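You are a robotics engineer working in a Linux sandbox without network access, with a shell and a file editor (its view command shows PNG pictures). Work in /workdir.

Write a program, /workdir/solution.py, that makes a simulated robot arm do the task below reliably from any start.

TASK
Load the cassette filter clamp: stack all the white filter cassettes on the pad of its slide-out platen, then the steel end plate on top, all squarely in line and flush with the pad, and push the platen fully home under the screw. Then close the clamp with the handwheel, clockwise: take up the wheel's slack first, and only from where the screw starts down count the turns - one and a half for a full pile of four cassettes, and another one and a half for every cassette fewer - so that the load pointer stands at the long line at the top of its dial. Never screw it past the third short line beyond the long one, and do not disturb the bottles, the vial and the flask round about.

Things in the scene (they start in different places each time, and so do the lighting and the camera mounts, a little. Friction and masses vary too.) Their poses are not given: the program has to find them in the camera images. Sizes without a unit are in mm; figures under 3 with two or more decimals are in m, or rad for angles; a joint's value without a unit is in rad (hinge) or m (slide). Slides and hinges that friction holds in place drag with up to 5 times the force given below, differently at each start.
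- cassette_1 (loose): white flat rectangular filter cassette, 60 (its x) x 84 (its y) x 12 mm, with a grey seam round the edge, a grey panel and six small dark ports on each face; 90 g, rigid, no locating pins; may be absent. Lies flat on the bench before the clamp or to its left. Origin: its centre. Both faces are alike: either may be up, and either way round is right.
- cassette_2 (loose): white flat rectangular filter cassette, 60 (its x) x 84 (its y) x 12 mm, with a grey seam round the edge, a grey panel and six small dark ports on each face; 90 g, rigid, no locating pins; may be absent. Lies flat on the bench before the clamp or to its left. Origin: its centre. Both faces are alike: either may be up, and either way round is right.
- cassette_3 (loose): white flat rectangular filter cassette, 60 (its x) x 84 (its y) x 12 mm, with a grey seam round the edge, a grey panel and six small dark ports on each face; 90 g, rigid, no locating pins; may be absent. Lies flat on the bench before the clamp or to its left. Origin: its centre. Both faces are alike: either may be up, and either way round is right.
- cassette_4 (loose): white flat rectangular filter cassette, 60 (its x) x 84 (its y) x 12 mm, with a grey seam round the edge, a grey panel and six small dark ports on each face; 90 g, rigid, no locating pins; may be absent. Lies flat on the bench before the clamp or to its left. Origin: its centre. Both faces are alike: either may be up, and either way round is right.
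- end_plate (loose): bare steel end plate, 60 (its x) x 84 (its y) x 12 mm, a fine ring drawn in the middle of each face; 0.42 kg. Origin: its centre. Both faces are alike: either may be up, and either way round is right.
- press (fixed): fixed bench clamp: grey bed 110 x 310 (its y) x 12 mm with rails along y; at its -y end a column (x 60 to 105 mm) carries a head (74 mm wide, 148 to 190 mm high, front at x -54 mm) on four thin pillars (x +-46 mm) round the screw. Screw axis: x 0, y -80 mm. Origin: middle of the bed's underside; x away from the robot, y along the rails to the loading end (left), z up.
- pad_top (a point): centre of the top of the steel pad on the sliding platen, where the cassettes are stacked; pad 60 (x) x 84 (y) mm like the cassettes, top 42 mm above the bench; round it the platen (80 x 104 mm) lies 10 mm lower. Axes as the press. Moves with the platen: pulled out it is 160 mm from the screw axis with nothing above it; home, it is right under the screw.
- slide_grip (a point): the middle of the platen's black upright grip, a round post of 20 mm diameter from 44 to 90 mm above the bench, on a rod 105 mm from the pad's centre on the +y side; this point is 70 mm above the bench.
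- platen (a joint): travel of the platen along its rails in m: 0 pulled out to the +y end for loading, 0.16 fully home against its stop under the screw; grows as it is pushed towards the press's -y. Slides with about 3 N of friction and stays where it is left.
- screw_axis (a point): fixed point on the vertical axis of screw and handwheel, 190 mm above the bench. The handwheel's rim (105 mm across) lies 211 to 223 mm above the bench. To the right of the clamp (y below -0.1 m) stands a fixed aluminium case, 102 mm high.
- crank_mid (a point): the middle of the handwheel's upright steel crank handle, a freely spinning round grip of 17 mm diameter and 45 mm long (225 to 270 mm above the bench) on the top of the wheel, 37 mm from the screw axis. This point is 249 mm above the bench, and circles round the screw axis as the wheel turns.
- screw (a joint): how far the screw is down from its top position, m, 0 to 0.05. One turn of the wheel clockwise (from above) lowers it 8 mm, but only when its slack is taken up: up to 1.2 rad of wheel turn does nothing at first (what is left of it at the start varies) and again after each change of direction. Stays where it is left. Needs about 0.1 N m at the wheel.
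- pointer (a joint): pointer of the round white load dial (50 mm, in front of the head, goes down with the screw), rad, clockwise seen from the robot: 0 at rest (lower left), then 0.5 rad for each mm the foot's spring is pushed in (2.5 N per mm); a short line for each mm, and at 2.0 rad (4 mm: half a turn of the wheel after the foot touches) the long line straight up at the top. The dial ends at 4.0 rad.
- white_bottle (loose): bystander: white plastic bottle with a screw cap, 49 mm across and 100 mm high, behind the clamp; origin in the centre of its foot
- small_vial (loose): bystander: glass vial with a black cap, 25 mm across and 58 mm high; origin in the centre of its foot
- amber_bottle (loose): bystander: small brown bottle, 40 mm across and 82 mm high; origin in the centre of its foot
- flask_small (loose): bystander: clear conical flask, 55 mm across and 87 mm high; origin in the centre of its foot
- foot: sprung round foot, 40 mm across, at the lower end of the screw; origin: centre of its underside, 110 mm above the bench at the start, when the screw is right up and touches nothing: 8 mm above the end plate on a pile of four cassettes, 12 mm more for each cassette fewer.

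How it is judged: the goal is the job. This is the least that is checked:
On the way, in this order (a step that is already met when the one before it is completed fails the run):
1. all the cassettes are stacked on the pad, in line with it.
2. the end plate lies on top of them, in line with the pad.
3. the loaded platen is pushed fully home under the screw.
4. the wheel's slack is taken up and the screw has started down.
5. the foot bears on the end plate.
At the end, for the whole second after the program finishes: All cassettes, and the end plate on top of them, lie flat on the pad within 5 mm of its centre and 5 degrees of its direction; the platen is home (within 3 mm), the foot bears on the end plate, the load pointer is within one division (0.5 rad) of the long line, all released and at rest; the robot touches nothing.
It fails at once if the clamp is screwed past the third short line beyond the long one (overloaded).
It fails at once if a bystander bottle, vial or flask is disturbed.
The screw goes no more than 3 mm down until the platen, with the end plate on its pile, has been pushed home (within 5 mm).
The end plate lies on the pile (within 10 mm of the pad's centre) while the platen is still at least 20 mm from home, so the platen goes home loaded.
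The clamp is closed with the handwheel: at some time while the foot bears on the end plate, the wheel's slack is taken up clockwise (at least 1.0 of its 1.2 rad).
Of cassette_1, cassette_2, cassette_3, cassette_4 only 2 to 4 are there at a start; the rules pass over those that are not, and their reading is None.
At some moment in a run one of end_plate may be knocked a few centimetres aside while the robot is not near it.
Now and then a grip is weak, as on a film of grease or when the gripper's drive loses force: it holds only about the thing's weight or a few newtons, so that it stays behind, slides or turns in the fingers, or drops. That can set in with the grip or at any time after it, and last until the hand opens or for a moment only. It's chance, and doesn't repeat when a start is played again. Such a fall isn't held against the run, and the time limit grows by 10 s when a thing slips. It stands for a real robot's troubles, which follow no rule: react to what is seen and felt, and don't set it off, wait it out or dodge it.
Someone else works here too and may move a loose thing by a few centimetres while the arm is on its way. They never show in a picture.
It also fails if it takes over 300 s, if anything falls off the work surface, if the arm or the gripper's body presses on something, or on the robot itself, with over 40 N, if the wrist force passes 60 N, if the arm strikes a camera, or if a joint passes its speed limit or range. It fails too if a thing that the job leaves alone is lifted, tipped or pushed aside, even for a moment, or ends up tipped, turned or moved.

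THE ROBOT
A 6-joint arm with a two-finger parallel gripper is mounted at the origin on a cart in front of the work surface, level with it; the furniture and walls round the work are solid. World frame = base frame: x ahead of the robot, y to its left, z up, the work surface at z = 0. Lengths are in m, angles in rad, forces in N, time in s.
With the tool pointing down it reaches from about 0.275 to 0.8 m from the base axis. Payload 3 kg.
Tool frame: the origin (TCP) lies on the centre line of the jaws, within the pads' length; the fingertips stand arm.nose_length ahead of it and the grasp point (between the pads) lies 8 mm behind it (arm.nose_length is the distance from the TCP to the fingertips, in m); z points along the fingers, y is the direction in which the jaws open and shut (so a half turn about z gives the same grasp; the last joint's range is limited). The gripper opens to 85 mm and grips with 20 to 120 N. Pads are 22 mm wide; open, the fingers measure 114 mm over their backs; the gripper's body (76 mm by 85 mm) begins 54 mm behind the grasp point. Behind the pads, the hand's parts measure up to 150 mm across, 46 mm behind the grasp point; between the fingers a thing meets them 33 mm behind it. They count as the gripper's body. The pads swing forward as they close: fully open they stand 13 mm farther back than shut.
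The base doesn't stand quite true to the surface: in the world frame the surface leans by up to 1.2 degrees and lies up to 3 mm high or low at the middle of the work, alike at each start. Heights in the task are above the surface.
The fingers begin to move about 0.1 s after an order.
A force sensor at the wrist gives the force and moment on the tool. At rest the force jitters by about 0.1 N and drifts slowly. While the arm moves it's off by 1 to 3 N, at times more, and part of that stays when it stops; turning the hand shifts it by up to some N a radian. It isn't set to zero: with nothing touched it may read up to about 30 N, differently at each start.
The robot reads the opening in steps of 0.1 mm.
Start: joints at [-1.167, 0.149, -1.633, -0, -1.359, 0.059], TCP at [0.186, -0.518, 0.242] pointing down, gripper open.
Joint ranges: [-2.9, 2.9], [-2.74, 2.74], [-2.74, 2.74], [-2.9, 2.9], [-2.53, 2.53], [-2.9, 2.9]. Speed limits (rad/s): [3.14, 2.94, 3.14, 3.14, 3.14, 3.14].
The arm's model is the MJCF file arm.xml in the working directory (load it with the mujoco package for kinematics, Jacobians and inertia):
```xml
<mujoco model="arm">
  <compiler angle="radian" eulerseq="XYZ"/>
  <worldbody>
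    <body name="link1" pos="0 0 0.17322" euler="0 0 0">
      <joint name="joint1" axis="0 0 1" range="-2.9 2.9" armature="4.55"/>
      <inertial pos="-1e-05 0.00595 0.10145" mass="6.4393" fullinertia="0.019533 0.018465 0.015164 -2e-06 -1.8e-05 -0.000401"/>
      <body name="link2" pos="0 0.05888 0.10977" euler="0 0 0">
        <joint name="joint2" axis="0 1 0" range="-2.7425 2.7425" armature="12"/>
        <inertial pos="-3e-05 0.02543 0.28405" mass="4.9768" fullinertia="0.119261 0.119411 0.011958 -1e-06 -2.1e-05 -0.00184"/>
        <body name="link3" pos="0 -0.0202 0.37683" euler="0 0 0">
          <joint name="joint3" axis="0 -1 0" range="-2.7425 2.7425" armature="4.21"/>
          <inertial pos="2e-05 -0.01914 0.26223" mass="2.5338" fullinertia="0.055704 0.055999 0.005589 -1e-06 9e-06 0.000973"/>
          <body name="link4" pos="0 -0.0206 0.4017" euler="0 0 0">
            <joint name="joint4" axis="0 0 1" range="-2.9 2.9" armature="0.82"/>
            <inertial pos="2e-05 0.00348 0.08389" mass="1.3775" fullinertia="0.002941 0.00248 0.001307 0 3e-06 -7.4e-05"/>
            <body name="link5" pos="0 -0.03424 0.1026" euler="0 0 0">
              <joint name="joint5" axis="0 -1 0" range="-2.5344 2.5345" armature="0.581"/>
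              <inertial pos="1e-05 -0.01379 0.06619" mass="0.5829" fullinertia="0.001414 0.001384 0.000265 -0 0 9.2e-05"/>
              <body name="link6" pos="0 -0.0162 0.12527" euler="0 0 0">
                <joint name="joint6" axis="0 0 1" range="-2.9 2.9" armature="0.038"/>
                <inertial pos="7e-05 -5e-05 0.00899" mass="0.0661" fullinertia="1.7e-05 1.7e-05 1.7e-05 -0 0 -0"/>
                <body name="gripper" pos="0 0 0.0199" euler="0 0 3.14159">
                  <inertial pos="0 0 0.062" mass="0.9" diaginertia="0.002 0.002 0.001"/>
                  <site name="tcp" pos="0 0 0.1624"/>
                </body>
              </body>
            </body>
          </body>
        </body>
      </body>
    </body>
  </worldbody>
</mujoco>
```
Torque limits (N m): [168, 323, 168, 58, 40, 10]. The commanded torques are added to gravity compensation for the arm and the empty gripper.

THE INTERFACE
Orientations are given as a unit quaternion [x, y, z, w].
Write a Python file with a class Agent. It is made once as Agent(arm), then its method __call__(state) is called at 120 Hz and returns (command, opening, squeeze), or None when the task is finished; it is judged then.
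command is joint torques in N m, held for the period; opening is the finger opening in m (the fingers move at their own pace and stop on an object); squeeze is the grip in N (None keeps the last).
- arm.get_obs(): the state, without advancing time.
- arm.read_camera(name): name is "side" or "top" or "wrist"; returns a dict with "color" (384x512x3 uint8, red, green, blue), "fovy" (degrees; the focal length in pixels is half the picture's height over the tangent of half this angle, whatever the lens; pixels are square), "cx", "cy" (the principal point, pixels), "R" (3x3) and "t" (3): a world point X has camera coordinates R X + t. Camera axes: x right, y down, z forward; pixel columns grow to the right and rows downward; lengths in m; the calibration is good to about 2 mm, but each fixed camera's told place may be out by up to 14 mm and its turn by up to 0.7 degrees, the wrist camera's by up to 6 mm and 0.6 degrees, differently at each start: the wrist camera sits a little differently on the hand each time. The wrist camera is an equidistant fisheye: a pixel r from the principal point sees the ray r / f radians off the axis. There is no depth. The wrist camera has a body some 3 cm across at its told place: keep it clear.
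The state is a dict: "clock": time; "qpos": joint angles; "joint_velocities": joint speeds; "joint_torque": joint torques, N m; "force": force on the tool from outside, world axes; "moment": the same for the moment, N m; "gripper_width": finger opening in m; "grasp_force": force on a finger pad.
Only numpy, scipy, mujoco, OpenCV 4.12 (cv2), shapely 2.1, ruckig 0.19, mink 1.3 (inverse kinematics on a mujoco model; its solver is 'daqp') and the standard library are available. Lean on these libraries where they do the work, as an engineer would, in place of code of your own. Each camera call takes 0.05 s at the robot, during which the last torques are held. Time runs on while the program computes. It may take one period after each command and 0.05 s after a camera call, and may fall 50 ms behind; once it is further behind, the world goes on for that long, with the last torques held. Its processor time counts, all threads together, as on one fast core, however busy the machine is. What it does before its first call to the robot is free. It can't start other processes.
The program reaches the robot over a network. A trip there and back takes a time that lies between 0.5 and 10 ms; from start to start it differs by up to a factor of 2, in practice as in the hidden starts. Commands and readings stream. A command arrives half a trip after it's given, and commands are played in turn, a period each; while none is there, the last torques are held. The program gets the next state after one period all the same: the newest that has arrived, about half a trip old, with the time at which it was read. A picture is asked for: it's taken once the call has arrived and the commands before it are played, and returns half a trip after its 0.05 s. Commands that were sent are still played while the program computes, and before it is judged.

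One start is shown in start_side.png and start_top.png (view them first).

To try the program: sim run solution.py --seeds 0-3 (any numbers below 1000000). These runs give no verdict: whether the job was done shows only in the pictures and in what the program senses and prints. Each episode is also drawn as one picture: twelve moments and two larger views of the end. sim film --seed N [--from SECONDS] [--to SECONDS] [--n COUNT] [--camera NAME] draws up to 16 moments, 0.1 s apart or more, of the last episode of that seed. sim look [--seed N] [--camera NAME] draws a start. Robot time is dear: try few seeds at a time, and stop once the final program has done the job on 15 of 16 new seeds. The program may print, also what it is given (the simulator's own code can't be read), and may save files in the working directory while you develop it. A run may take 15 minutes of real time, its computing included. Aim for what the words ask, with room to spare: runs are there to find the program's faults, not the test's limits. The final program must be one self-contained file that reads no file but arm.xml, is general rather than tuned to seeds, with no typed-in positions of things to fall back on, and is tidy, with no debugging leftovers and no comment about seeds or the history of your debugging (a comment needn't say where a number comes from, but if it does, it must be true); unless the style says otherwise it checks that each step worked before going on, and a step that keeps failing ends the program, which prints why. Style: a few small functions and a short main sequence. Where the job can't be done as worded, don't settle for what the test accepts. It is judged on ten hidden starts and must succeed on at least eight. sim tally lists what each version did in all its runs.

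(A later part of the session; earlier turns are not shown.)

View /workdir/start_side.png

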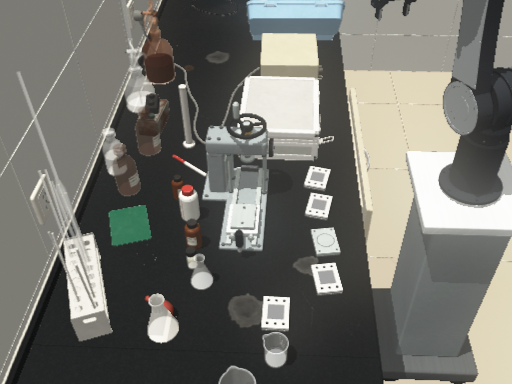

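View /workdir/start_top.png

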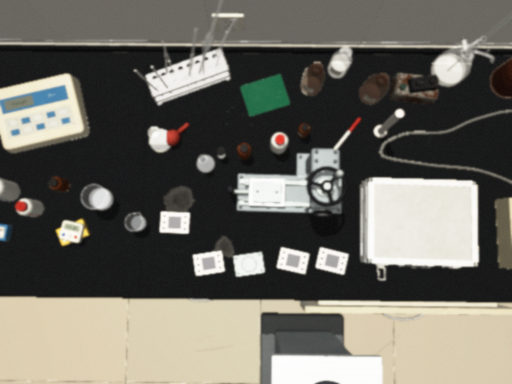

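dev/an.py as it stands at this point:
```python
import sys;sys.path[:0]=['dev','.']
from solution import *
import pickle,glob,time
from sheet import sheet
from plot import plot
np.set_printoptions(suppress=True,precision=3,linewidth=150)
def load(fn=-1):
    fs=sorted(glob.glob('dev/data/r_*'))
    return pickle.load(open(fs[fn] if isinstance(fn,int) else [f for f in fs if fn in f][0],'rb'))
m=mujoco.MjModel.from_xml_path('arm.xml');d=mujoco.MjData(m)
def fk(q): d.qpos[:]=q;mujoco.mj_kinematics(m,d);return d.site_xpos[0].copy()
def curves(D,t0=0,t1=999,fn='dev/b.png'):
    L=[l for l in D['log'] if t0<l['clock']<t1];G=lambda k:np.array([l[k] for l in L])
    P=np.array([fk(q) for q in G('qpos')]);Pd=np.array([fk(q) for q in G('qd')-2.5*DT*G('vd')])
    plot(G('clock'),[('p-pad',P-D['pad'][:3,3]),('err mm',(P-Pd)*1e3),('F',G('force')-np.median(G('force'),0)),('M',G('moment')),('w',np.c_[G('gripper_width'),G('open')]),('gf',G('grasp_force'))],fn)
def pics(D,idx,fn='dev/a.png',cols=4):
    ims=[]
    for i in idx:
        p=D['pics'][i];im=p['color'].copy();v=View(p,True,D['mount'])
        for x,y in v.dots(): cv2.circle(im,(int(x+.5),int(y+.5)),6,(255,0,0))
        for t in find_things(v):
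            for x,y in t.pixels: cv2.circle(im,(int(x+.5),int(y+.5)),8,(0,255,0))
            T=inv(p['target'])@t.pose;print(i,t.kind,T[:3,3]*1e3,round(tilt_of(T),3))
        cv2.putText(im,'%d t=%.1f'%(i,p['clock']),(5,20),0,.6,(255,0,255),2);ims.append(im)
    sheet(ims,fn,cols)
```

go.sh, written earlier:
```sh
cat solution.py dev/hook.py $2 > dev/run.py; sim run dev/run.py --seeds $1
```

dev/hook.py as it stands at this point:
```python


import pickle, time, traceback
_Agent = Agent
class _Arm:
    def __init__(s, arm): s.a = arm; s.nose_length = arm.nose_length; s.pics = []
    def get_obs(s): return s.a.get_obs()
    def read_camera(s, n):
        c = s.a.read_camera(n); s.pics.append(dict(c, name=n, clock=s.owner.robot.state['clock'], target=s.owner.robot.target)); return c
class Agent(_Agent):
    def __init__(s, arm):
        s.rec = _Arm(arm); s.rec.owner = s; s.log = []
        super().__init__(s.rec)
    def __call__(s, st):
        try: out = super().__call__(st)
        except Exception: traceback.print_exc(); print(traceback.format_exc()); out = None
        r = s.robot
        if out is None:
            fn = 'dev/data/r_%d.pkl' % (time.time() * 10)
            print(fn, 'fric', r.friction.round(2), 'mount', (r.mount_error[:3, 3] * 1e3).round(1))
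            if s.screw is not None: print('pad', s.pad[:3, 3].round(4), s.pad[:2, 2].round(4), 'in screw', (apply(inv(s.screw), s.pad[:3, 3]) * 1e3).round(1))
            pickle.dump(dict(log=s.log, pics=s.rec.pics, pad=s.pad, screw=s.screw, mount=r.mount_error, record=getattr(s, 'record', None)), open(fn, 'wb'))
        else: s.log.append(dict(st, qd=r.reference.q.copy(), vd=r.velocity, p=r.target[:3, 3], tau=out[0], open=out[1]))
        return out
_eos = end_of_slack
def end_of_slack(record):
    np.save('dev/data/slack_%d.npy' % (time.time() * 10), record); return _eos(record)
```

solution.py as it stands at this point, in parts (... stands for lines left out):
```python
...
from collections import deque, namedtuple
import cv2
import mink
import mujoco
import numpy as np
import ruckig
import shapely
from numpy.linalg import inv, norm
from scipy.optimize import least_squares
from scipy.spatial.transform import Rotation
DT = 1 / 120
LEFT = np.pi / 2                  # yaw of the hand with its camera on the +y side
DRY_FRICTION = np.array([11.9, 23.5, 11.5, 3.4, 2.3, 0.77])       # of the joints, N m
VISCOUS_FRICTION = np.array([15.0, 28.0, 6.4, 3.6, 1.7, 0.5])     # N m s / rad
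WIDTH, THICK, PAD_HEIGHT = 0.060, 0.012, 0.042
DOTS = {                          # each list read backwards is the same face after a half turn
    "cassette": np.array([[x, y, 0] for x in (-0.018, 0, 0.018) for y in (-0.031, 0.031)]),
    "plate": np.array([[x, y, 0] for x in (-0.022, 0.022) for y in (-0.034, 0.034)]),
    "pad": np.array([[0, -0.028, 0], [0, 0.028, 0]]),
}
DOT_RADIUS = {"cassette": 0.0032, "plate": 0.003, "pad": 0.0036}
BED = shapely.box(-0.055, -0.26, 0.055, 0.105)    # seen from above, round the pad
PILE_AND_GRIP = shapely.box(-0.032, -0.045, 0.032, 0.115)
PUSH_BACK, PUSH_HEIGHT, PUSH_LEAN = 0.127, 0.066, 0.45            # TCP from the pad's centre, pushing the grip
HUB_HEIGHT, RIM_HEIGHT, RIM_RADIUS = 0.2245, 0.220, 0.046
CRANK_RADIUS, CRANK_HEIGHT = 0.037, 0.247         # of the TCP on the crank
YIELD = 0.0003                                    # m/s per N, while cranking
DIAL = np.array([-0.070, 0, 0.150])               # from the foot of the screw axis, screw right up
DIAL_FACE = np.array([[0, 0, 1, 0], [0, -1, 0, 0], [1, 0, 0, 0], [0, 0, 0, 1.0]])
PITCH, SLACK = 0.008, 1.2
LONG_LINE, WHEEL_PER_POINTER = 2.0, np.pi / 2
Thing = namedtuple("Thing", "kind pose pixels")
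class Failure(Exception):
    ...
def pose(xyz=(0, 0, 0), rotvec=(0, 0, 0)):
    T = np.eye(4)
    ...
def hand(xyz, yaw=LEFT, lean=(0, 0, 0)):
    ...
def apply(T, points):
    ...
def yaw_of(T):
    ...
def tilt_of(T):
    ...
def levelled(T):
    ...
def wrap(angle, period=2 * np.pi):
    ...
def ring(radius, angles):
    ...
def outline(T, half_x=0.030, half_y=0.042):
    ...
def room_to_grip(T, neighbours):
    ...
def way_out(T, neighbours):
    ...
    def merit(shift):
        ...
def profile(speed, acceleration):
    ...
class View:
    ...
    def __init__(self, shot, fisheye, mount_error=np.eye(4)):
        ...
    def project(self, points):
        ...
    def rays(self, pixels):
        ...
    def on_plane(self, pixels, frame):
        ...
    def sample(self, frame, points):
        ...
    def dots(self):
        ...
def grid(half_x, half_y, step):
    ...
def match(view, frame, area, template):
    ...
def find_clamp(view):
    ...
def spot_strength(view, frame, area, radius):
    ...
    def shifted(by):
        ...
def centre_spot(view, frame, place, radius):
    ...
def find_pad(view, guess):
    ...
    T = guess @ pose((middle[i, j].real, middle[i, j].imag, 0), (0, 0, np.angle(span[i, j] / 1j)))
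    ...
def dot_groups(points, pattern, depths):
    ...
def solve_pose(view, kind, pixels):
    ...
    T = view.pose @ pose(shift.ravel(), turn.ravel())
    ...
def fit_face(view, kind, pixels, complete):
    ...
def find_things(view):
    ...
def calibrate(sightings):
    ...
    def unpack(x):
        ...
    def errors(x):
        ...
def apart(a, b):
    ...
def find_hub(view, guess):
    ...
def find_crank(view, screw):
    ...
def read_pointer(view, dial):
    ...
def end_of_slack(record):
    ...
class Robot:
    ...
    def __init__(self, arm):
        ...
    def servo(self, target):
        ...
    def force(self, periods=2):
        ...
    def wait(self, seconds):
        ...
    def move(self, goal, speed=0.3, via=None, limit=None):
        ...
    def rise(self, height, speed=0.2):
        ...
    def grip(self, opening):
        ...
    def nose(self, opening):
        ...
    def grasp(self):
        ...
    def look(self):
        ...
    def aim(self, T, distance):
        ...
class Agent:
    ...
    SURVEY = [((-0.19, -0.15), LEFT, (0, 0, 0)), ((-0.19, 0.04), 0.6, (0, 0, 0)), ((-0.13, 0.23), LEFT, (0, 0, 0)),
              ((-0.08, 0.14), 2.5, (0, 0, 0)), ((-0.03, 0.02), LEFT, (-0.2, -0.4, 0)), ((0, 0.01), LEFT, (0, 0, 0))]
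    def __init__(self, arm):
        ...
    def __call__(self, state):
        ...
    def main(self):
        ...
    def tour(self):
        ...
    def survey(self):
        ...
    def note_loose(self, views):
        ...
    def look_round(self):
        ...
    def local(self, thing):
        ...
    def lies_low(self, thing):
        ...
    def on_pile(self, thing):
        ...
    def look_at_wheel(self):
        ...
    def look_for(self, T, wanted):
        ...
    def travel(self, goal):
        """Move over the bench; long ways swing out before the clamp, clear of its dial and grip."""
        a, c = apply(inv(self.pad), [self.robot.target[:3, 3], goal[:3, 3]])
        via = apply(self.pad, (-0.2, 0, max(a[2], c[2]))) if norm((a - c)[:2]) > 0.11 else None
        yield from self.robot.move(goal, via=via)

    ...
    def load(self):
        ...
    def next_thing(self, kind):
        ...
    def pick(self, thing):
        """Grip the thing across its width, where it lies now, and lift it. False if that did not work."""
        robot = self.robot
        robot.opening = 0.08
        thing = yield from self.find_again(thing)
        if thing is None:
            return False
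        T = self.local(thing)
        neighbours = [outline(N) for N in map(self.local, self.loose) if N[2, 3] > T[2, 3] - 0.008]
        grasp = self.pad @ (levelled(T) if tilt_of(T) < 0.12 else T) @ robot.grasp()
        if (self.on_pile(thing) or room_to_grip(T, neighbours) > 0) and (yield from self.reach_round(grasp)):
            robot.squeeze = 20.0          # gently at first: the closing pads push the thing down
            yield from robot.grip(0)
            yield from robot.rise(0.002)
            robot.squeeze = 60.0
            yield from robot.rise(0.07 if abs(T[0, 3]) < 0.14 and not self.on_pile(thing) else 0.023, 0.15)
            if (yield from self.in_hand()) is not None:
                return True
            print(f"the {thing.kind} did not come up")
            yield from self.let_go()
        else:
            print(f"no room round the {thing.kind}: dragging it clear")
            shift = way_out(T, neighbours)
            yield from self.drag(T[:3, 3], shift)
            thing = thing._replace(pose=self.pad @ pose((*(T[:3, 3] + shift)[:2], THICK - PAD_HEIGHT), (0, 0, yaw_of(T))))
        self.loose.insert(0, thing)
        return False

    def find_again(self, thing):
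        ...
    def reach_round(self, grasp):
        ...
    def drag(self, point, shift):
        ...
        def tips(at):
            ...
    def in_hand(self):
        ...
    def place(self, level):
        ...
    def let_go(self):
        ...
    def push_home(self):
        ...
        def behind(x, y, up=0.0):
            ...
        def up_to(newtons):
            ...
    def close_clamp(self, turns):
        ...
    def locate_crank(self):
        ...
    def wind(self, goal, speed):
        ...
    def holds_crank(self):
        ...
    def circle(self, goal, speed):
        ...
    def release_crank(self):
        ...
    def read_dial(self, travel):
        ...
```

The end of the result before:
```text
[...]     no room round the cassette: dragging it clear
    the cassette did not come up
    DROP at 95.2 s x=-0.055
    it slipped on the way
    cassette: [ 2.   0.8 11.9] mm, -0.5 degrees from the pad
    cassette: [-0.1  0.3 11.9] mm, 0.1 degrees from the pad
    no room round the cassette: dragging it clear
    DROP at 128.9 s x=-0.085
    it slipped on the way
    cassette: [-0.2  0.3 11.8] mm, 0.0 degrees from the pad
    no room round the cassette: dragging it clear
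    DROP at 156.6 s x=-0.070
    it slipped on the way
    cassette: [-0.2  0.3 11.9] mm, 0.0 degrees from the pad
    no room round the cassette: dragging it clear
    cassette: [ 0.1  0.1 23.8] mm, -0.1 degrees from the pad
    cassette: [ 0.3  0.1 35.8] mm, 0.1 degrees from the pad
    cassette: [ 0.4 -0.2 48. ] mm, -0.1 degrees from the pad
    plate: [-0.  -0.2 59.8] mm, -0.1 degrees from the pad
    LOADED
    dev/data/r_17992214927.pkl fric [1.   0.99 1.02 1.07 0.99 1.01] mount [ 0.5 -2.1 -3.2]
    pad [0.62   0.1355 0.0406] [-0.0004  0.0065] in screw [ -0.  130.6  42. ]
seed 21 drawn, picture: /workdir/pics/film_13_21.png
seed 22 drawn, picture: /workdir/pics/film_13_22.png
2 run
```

```bash
cd /workdir; rm dev/data/r_17992214391.pkl dev/data/r_17992214927.pkl; python - <<'E'
s=open('solution.py').read()
s=s.replace("robot.rise(0.07 if abs(T[0, 3]) < 0.14 and not self.on_pile(thing) else 0.023, 0.15)","robot.rise(0.023, 0.1)")
s=s.replace("norm((a - c)[:2]) > 0.11","norm((a - c)[:2]) > 0.08")
open('solution.py','w').write(s)
h=open('dev/hook.py').read()
h=h.replace("s.pics.append(dict(c, name=n,","s.pics.append(dict(c, name=n,").replace("pickle.dump(dict(log=s.log, pics=s.rec.pics,","pickle.dump(dict(log=s.log[::2], pics=s.rec.pics[:8] + s.rec.pics[8:][-50:],")
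open('dev/hook.py','w').write(h)
E
cat > dev/crank.py <<'E'
_A2 = Agent; _e2 = end_of_slack
class Agent(_A2):
    until = -1; turned = 0; last = None; marks = [.9, 4.0]
    def __call__(s, st):
        global end_of_slack
        out = super().__call__(st)
        if out is None or s.screw is None: return out
        end_of_slack = lambda r: _e2(r) + (.5 if s.pad[0, 3] < .628 else -.5)
        if s.free is not None and s.holds_crank():
            if s.last is None: s.last = s.crank
            if s.marks and s.last - s.crank > s.marks[0]: s.marks.pop(0); s.until = st['clock'] + 4; print('LOOSEN', st['clock'])
        if not s.holds_crank(): s.until = -1
        if st['clock'] < s.until:
            s.n = getattr(s, 'n', 0) + 1
            return out[0], (.019 if s.n % 90 < 75 else 0), out[2]
        return out
E
sh dev/go.sh 3 dev/crank.py & sleep 1; wait; sh dev/go.sh 6 dev/crank.py
```

```text
seed 3: ran (120.02 s, 1.64 s of it while the program computed)
  peaks (forces smoothed over 0.04 s; joint_speed as a share of its limit): {'wrist_N': 25.73, 'joint_speed': 0.66}; upsets: ['cassette_2 was moved 25 mm at 3.4 s', 'end_plate knocked at 41.7 s']
  printed:
    cassette: [ 0.2  0.  11.6] mm, -0.0 degrees from the pad
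    cassette: [ 0.1 -0.2 23.7] mm, 0.0 degrees from the pad
    plate: [ 0.1 -0.4 36. ] mm, 0.1 degrees from the pad
    platen: stop felt -0.0 mm from where home should be
    LOOSEN 76.4667
    slack: 0.66 rad; 4.5 turns from there
    the crank got away
    LOOSEN 86.125
    the crank got away
    pointer: -0.29 rad from the long line
    pointer: -0.04 rad from the long line
    dev/data/r_17992216636.pkl fric [1.01 0.93 1.03 1.06 1.05 1.01] mount [-0.2 -0.1  1.6]
    pad [0.6133 0.1406 0.0406] [-0.0007  0.0061] in screw [ -0.4 133.4  42. ]
seed 3 drawn, picture: /workdir/pics/film_14_3.png
1 run
seed 6: ran (118.14 s, 1.27 s of it while the program computed)
  peaks (forces smoothed over 0.04 s; joint_speed as a share of its limit): {'wrist_N': 25.69, 'joint_speed': 0.64}; upsets: ['end_plate knocked at 9.2 s']
  printed:
    cassette: [ 0.2  0.1 11.9] mm, 0.0 degrees from the pad
    cassette: [ 0.3 -0.3 23.9] mm, -0.0 degrees from the pad
    plate: [-0.1 -0.1 36.2] mm, 0.0 degrees from the pad
    platen: stop felt -0.1 mm from where home should be
    LOOSEN 74.6333
    slack: 0.69 rad; 4.5 turns from there
    the crank got away
    LOOSEN 84.2583
    the crank got away
    pointer: -0.31 rad from the long line
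    pointer: -0.03 rad from the long line
    dev/data/r_17992218151.pkl fric [1.   0.93 1.03 1.07 1.05 1.01] mount [-1.3 -1.   3.1]
    pad [0.6273 0.1455 0.0406] [-0.0001  0.0068] in screw [  0.4 133.   42. ]
seed 6 drawn, picture: /workdir/pics/film_15_6.png
1 run
```

```bash
cd /workdir; cat > dev/over.py <<'E'
_e2 = end_of_slack
def end_of_slack(r): return _e2(r) - .5
E
sh dev/go.sh 11 dev/over.py; python -c "
import sys;sys.path.insert(0,'dev')
from an import *
ims=[]
for f in sorted(glob.glob('dev/data/slack_*')):
    r=np.load(f);plot(np.arange(len(r))*DT,[('%.2f'%(r[0,0]-end_of_slack(r)),r[:,1])],'dev/c.png',W=700,H=130);ims.append(cv2.imread('dev/c.png'))
sheet(ims,'dev/a.png',2)"
```

View /workdir/dev/a.png

```bash
cd /workdir; sed -n '1,50p;395,700p' solution.py
```

```text
seed 11: ran (109.43 s, 1.38 s of it while the program computed)
  peaks (forces smoothed over 0.04 s; joint_speed as a share of its limit): {'wrist_N': 25.58, 'joint_speed': 0.64}; upsets: ['end_plate knocked at 32.3 s']
  printed:
    cassette: [-0.   0.  12.1] mm, 0.1 degrees from the pad
    cassette: [ 0.2 -0.  24.1] mm, 0.0 degrees from the pad
    cassette: [ 0.3  0.  35.9] mm, 0.1 degrees from the pad
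    cassette: [ 0.3  0.  48. ] mm, -0.0 degrees from the pad
    plate: [-0.  -0.3 60. ] mm, 0.0 degrees from the pad
    platen: stop felt 0.0 mm from where home should be
    slack: 1.41 rad; 1.5 turns from there
    pointer: +0.31 rad from the long line
    pointer: -0.00 rad from the long line
    dev/data/r_17992219994.pkl fric [1.01 0.92 1.03 1.08 1.04 1.02] mount [ 0.2 -3.8 -4.2]
    pad [0.621  0.159  0.0403] [0.0005 0.0067] in screw [  0. 139.  42.]
seed 11 drawn, picture: /workdir/pics/film_16_11.png
1 run
```

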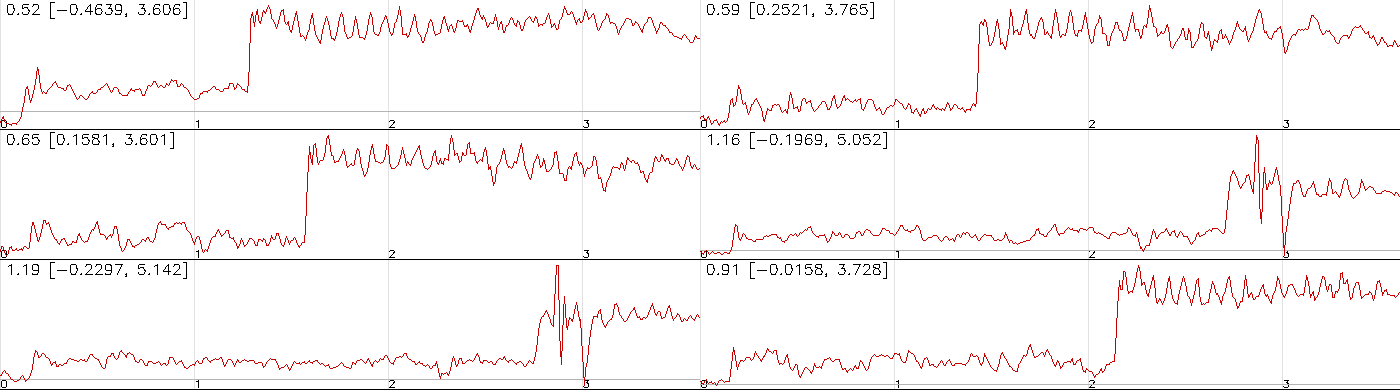

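```text
"""Load the cassette filter clamp, push its platen home and close it with the handwheel.

The top camera finds the clamp roughly. All else is measured with the wrist camera, from the dark
dots on the cassettes, the end plate and the pad, which also serve to calibrate its mount.
Poses are 4 x 4 matrices. That of a flat thing is the centre of its upper face, with z upwards.
Steps that move the arm are generators, which yield one torque command per period.
"""
from collections import deque, namedtuple

import cv2
import mink
import mujoco
import numpy as np
import ruckig
import shapely
from numpy.linalg import inv, norm
from scipy.optimize import least_squares
from scipy.spatial.transform import Rotation

DT = 1 / 120
LEFT = np.pi / 2                  # yaw of the hand with its camera on the +y side
DRY_FRICTION = np.array([11.9, 23.5, 11.5, 3.4, 2.3, 0.77])       # of the joints, N m
VISCOUS_FRICTION = np.array([15.0, 28.0, 6.4, 3.6, 1.7, 0.5])     # N m s / rad

WIDTH, THICK, PAD_HEIGHT = 0.060, 0.012, 0.042
DOTS = {                          # each list read backwards is the same face after a half turn
    "cassette": np.array([[x, y, 0] for x in (-0.018, 0, 0.018) for y in (-0.031, 0.031)]),
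    "plate": np.array([[x, y, 0] for x in (-0.022, 0.022) for y in (-0.034, 0.034)]),
    "pad": np.array([[0, -0.028, 0], [0, 0.028, 0]]),
}
DOT_RADIUS = {"cassette": 0.0032, "plate": 0.003, "pad": 0.0036}
BED = shapely.box(-0.055, -0.26, 0.055, 0.105)    # seen from above, round the pad
PILE_AND_GRIP = shapely.box(-0.032, -0.045, 0.032, 0.115)
PUSH_BACK, PUSH_HEIGHT, PUSH_LEAN = 0.127, 0.066, 0.45            # TCP from the pad's centre, pushing the grip
HUB_HEIGHT, RIM_HEIGHT, RIM_RADIUS = 0.2245, 0.220, 0.046
CRANK_RADIUS, CRANK_HEIGHT = 0.037, 0.247         # of the TCP on the crank
YIELD = 0.0003                                    # m/s per N, while cranking
DIAL = np.array([-0.070, 0, 0.150])               # from the foot of the screw axis, screw right up
DIAL_FACE = np.array([[0, 0, 1, 0], [0, -1, 0, 0], [1, 0, 0, 0], [0, 0, 0, 1.0]])
PITCH, SLACK = 0.008, 1.2
LONG_LINE, WHEEL_PER_POINTER = 2.0, np.pi / 2

Thing = namedtuple("Thing", "kind pose pixels")


class Failure(Exception):
    """A step did not work and there is nothing left to try."""


# ---------------------------------------------------------------- geometry
                       mink.VelocityLimit(self.model, {f"joint{i + 1}": 2.3 for i in range(6)})]
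        self.target = self.reference.get_transform_frame_to_world("tcp", "site").as_matrix()
        self.velocity, self.integral, self.friction = np.zeros(6), np.zeros(6), np.ones(6)
        self.forces = deque([self.state["force"]], maxlen=24)
        self.opening, self.squeeze, self.mount_error = 0.08, 60.0, np.eye(4)

    def servo(self, target):
        """One period towards a tool pose; the joints' friction is fed forward and learnt on the way."""
        self.target = target
        self.task.set_target(mink.SE3.from_matrix(target))
        error = self.reference.q - 1.5 * DT * self.velocity - self.state["qpos"]
        rate_error = self.velocity - self.state["joint_velocities"]
        v = mink.solve_ik(self.reference, [self.task], DT, "daqp", damping=1e-6, limits=self.limits)
        self.reference.integrate_inplace(v, DT)
        acceleration, self.velocity = np.clip((v - self.velocity) / DT, -10, 10), v
        inertia = np.zeros((6, 6))
        mujoco.mj_makeM(self.model, self.reference.data)
        mujoco.mj_fullM(self.model, self.reference.data, inertia)
        self.integral = np.clip(self.integral + 200 * DT * error, -0.4, 0.4)
        feedback = inertia @ (450 * error + 30 * rate_error) + DRY_FRICTION * self.integral
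        self.friction += 2.5 * DT * (abs(v) > 0.05) * np.sign(v) * feedback / DRY_FRICTION
        self.friction = np.clip(self.friction, 0.5, 1.6)
        dry = DRY_FRICTION * np.tanh((v + 15 * error) / 0.003) * np.where(abs(v) > 1e-4, 1.0, 0.88)
        yield inertia @ acceleration + feedback + self.friction * (dry + VISCOUS_FRICTION * v)
        self.forces.append(self.state["force"])

    def force(self, periods=2):
        return np.mean(list(self.forces)[-periods:], axis=0)

    def wait(self, seconds):
        for _ in range(round(seconds / DT)):
            yield from self.servo(self.target)

    def move(self, goal, speed=0.3, via=None, limit=None):
        """Go straight, or bent towards the point `via`. False if stopped by `limit` N against the move."""
        start, zero = self.target, self.force(24)
        a, c = start[:3, 3], goal[:3, 3]
        b = (a + c) / 2 if via is None else via
        turn = Rotation.from_matrix(start[:3, :3].T @ goal[:3, :3]).as_rotvec()
        length = max(2 * norm(b - a), 2 * norm(c - b), 0.2 * norm(turn), 1e-4)
        for u in profile(speed / length, 0.7 / length):
            T = start @ pose(rotvec=u * turn)
            T[:3, 3] = (1 - u) ** 2 * a + 2 * u * (1 - u) * b + u ** 2 * c
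            yield from self.servo(T)
            if limit and (self.force() - zero) @ (a - c) > limit * norm(a - c):
                self.reference.update(self.state["qpos"])
                self.target = self.reference.get_transform_frame_to_world("tcp", "site").as_matrix()
                self.velocity, self.integral = np.zeros(6), np.zeros(6)
                return False
        return True

    def rise(self, height, speed=0.2):
        yield from self.move(pose((0, 0, height)) @ self.target, speed)

    def grip(self, opening):
        """Move the fingers until they stand still; returns the opening reached."""
        self.opening = opening
        yield from self.wait(0.25)
        for _ in range(20):
            before = self.state["gripper_width"]
            yield from self.wait(0.1)
            if abs(self.state["gripper_width"] - before) < 0.0003:
                break
        return self.state["gripper_width"]

    def nose(self, opening):
        """How far the fingertips stand ahead of the TCP at this opening."""
        return self.arm.nose_length - np.interp(opening, [0, 0.03, 0.06, 0.072, 0.085], [0, 0.0007, 0.0056, 0.009, 0.013])

    def grasp(self):
        """Tool pose on a flat thing's upper face, with the fingertips 2 mm short of its underside."""
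        return hand((0, 0, self.nose(WIDTH) - THICK + 0.002))

    def look(self):
        yield from self.wait(0.15)
        return View(self.arm.read_camera("wrist"), True, self.mount_error)

    def aim(self, T, distance):
        """The pose T drawn back and aside, until the wrist camera looks at its origin from this distance."""
        return T @ pose((-0.072 + 0.28 * distance, 0, 0.13 - 0.96 * distance))


# ---------------------------------------------------------------- the job

class Agent:
    # Survey round the pad: the point looked at, the hand's yaw and its lean.
    SURVEY = [((-0.19, -0.15), LEFT, (0, 0, 0)), ((-0.19, 0.04), 0.6, (0, 0, 0)), ((-0.13, 0.23), LEFT, (0, 0, 0)),
              ((-0.08, 0.14), 2.5, (0, 0, 0)), ((-0.03, 0.02), LEFT, (-0.2, -0.4, 0)), ((0, 0.01), LEFT, (0, 0, 0))]

    def __init__(self, arm):
        self.robot = Robot(arm)
        self.pad = self.screw = None      # frames of the pad's top, and of the screw axis on the bench
        self.loose = []                   # last sightings of the things still to be loaded
        self.crank, self.free = 0.0, None     # the crank's angle; the force reading before it was gripped
        self.steps = self.main()

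    def __call__(self, state):
        self.robot.state = state
        try:
            return next(self.steps), self.robot.opening, self.robot.squeeze
        except StopIteration:
            return None
        except Failure as reason:
            print("Stopped:", reason)
            return None

    def main(self):
        yield from self.survey()
        count = yield from self.load()
        yield from self.push_home()
        yield from self.close_clamp(turns=1.5 + 1.5 * (4 - count))

    # ---- looking round

    def tour(self):
        """Pictures of the bench before the clamp, to its left, and of the pad."""
        views = []
        for (x, y), yaw, lean in self.SURVEY:
            yield from self.robot.move(self.robot.aim(self.pad @ hand((x, y, -0.03), yaw, lean), 0.35))
            views.append((yield from self.robot.look()))
        return views

    def survey(self):
        """Find the clamp, calibrate the wrist camera and list the things to load."""
        robot = self.robot
        self.pad = find_clamp(View(robot.arm.read_camera("top"), False))
        yield from robot.move(self.pad @ hand((-0.2, -0.35, 0.25), 0), 0.4)
        views = yield from self.tour()
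        robot.mount_error, self.pad = calibrate([(v, t) for v in views for t in find_things(v) + find_pad(v, self.pad)])
        self.screw = self.pad @ pose((0, -0.145, -PAD_HEIGHT))
        views.append((yield from self.look_at_wheel()))
        self.screw = find_hub(views[-1], self.screw)
        if abs(apply(inv(self.pad), self.screw[:3, 3])[0]) > 0.003:
            raise Failure("the pad, as seen, is not in line with the screw")
        self.note_loose(views)
        yield from robot.move(self.pad @ hand((-0.17, 0, 0.1)), via=apply(self.pad, (-0.17, 0, 0.28)))

    def note_loose(self, views):
        """List the things that are not on the pile: first any that lie on something, then the nearest."""
        self.loose = []
        for thing in sorted((t for view in views[::-1] for t in find_things(view)), key=self.lies_low):
            known = any(t.kind == thing.kind and apart(thing, t) < 0.055 for t in self.loose)
            if self.local(thing)[0, 3] < 0.12 and not known and not self.on_pile(thing):
                self.loose.append(thing)
        self.loose.sort(key=lambda t: (self.lies_low(t), norm(self.local(t)[:2, 3])))

    def look_round(self):
        self.robot.opening = 0.08
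        yield from self.travel(self.pad @ hand((-0.19, 0, 0.15)))
        self.note_loose((yield from self.tour()))

    def local(self, thing):
        return inv(self.pad) @ thing.pose

    def lies_low(self, thing):
        return self.local(thing)[2, 3] < THICK - PAD_HEIGHT + 0.004

    def on_pile(self, thing):
        x, y, z = self.local(thing)[:3, 3]
        return abs(x) < 0.05 and abs(y) < 0.06 and z > 0.004

    def look_at_wheel(self):
        goal = self.screw @ hand((0, -0.072, 0.32))
        yield from self.robot.move(goal, via=np.r_[self.robot.target[:2, 3], goal[2, 3] + 0.03])
        return (yield from self.robot.look())

    def look_for(self, T, wanted):
        """The wanted Thing nearest to the pose T, seen from above it; the arm's shadow may call for a second look."""
        above = levelled(inv(self.pad) @ T)
        above[2, 3] = max(above[2, 3] + 0.065, 0.11 - PAD_HEIGHT)
        for shift in ((0, 0, 0), (-0.015, 0.02, 0.02), (0, 0.04, 0.035)):
            yield from self.travel(self.pad @ above @ hand(shift))
            things = find_things((yield from self.robot.look()))
            self.loose = [next((t for t in things if t.kind == old.kind and apart(t, old) < 0.05), old) for old in self.loose]
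            if any(map(wanted, things)):
                return min(filter(wanted, things), key=lambda t: norm(t.pose[:2, 3] - T[:2, 3]))
        return None

    def travel(self, goal):
        """Move over the bench; long ways swing out before the clamp, clear of its dial and grip."""
        a, c = apply(inv(self.pad), [self.robot.target[:3, 3], goal[:3, 3]])
        via = apply(self.pad, (-0.2, 0, max(a[2], c[2]))) if norm((a - c)[:2]) > 0.08 else None
        yield from self.robot.move(goal, via=via)

    # ---- loading

    def load(self):
        """Stack the cassettes, then the plate, putting right whatever lies askew. Returns the cassettes' count."""
        count = sum(t.kind == "cassette" for t in self.loose)
        if not 2 <= count <= 4:
            raise Failure(f"{count} cassettes seen")
        stacked, askew, recounted = 0, None, False
        for _ in range(count + 16):
            if stacked == count < 4 and not askew and not recounted:
                yield from self.look_round()
                count, recounted = count + sum(t.kind == "cassette" for t in self.loose), True
            thing = askew or (yield from self.next_thing("cassette" if stacked < count else "plate"))
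            askew = None
            if not (yield from self.pick(thing)):
                continue
            yield from self.place(stacked + 1)
            top = yield from self.look_for(self.pad @ pose((0, 0, (stacked + 1) * THICK)), self.on_pile)
            if top is None:
                continue
            T = self.local(top)
            print(f"{top.kind}: {np.round(1000 * T[:3, 3], 1)} mm, {np.degrees(yaw_of(T)):.1f} degrees from the pad")
            flat = tilt_of(T) < 0.12 and abs(wrap(T[2, 3], THICK)) < 0.003
            if flat and norm(T[:2, 3]) < 0.0018 and abs(yaw_of(T)) < 0.03:
                stacked = round(T[2, 3] / THICK)
            else:
                stacked, askew = round(T[2, 3] / THICK) - 1 if flat else stacked, top
            if stacked == count + 1 and top.kind == "plate":
                return count
        raise Failure("the pile could not be stacked in line")

    def next_thing(self, kind):
        """Take a thing of this kind off the list, looking round afresh if there is none on it."""
        for _ in range(3):
            for i, thing in enumerate(self.loose):
                if thing.kind == kind:
                    return self.loose.pop(i)
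            yield from self.look_round()
        raise Failure(f"a {kind} is missing")

    def pick(self, thing):
        """Grip the thing across its width, where it lies now, and lift it. False if that did not work."""
        robot = self.robot
        robot.opening = 0.08
        thing = yield from self.find_again(thing)
        if thing is None:
            return False
        T = self.local(thing)
        neighbours = [outline(N) for N in map(self.local, self.loose) if N[2, 3] > T[2, 3] - 0.008]
        grasp = self.pad @ (levelled(T) if tilt_of(T) < 0.12 else T) @ robot.grasp()
        if (self.on_pile(thing) or room_to_grip(T, neighbours) > 0) and (yield from self.reach_round(grasp)):
            robot.squeeze = 20.0          # gently at first: the closing pads push the thing down
            yield from robot.grip(0)
            yield from robot.rise(0.002)
            robot.squeeze = 60.0
            yield from robot.rise(0.023, 0.1)
            if (yield from self.in_hand()) is not None:
                return True
            print(f"the {thing.kind} did not come up")
            yield from self.let_go()
        else:
            print(f"no room round the {thing.kind}: dragging it clear")
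            shift = way_out(T, neighbours)
            yield from self.drag(T[:3, 3], shift)
            thing = thing._replace(pose=self.pad @ pose((*(T[:3, 3] + shift)[:2], THICK - PAD_HEIGHT), (0, 0, yaw_of(T))))
        self.loose.insert(0, thing)
        return False

    def find_again(self, thing):
        """Follow the thing, should it have been moved, until it is seen from right above. None if it is gone."""
        for _ in range(4):
            last = thing
            thing = yield from self.look_for(last.pose, lambda t: t.kind == last.kind and apart(t, last) < 0.08
                                             and self.on_pile(t) == self.on_pile(last))
            if thing is None:
                print(f"the {last.kind} is not where it was")
            if thing is None or apart(thing, last) < 0.005:
                break
        return thing

    def reach_round(self, grasp):
        """Lower the open fingers round a thing; if they land on something, draw back and return False."""
        robot, start = self.robot, self.robot.target
        if (yield from robot.move(grasp @ pose((0, 0, -0.016)), 0.12, via=apply(grasp, (0, 0, -0.05)), limit=10)):
            yield from robot.move(grasp, 0.02, limit=8)
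        if norm(robot.target[:3, 3] - grasp[:3, 3]) < 0.005:
            return True
        yield from robot.move(start, via=apply(grasp, (0, 0, -0.05)))
        return False

    def drag(self, point, shift):
        """Press the shut fingertips on a point of a thing's face and slide it along, leant away from the clamp."""
        robot = self.robot

        def tips(at):
            return self.pad @ hand(at, LEFT, (0, -0.4, 0)) @ pose((0, 0, -robot.nose(0)))

        robot.opening = 0
        yield from robot.move(tips(np.r_[point[:2], max(point[2] + 0.03, 0.06)]))
        yield from robot.move(tips(point + [0, 0, 0.012]), 0.08, limit=8)
        yield from robot.wait(0.2)
        free = robot.force(24)
        yield from robot.move(tips(point - [0, 0, 0.006]), 0.01, limit=5)
        at = apply(inv(self.pad) @ robot.target, (0, 0, robot.nose(0)))
        for u in profile(0.025 / norm(shift), 0.2 / norm(shift)):
            force = robot.force() - free
            if norm(force[:2]) > 25:
                break
            at[2] = max(at[2] + 4 * YIELD * DT * (force[2] - 10), 0.008 - PAD_HEIGHT)
            yield from robot.servo(tips(at + u * shift))
        yield from robot.rise(0.06)

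    def in_hand(self):
        """Pose of the thing between the fingers, as seen, or else as gripped. None if they hold nothing."""
        robot = self.robot
        things = find_things((yield from robot.look()))
        if robot.state["gripper_width"] < WIDTH - 0.005:
            return None
        gripped = robot.target @ inv(robot.grasp())
        return next((t.pose for t in things if norm(t.pose[:3, 3] - gripped[:3, 3]) < 0.02), gripped)

    def place(self, level):
```

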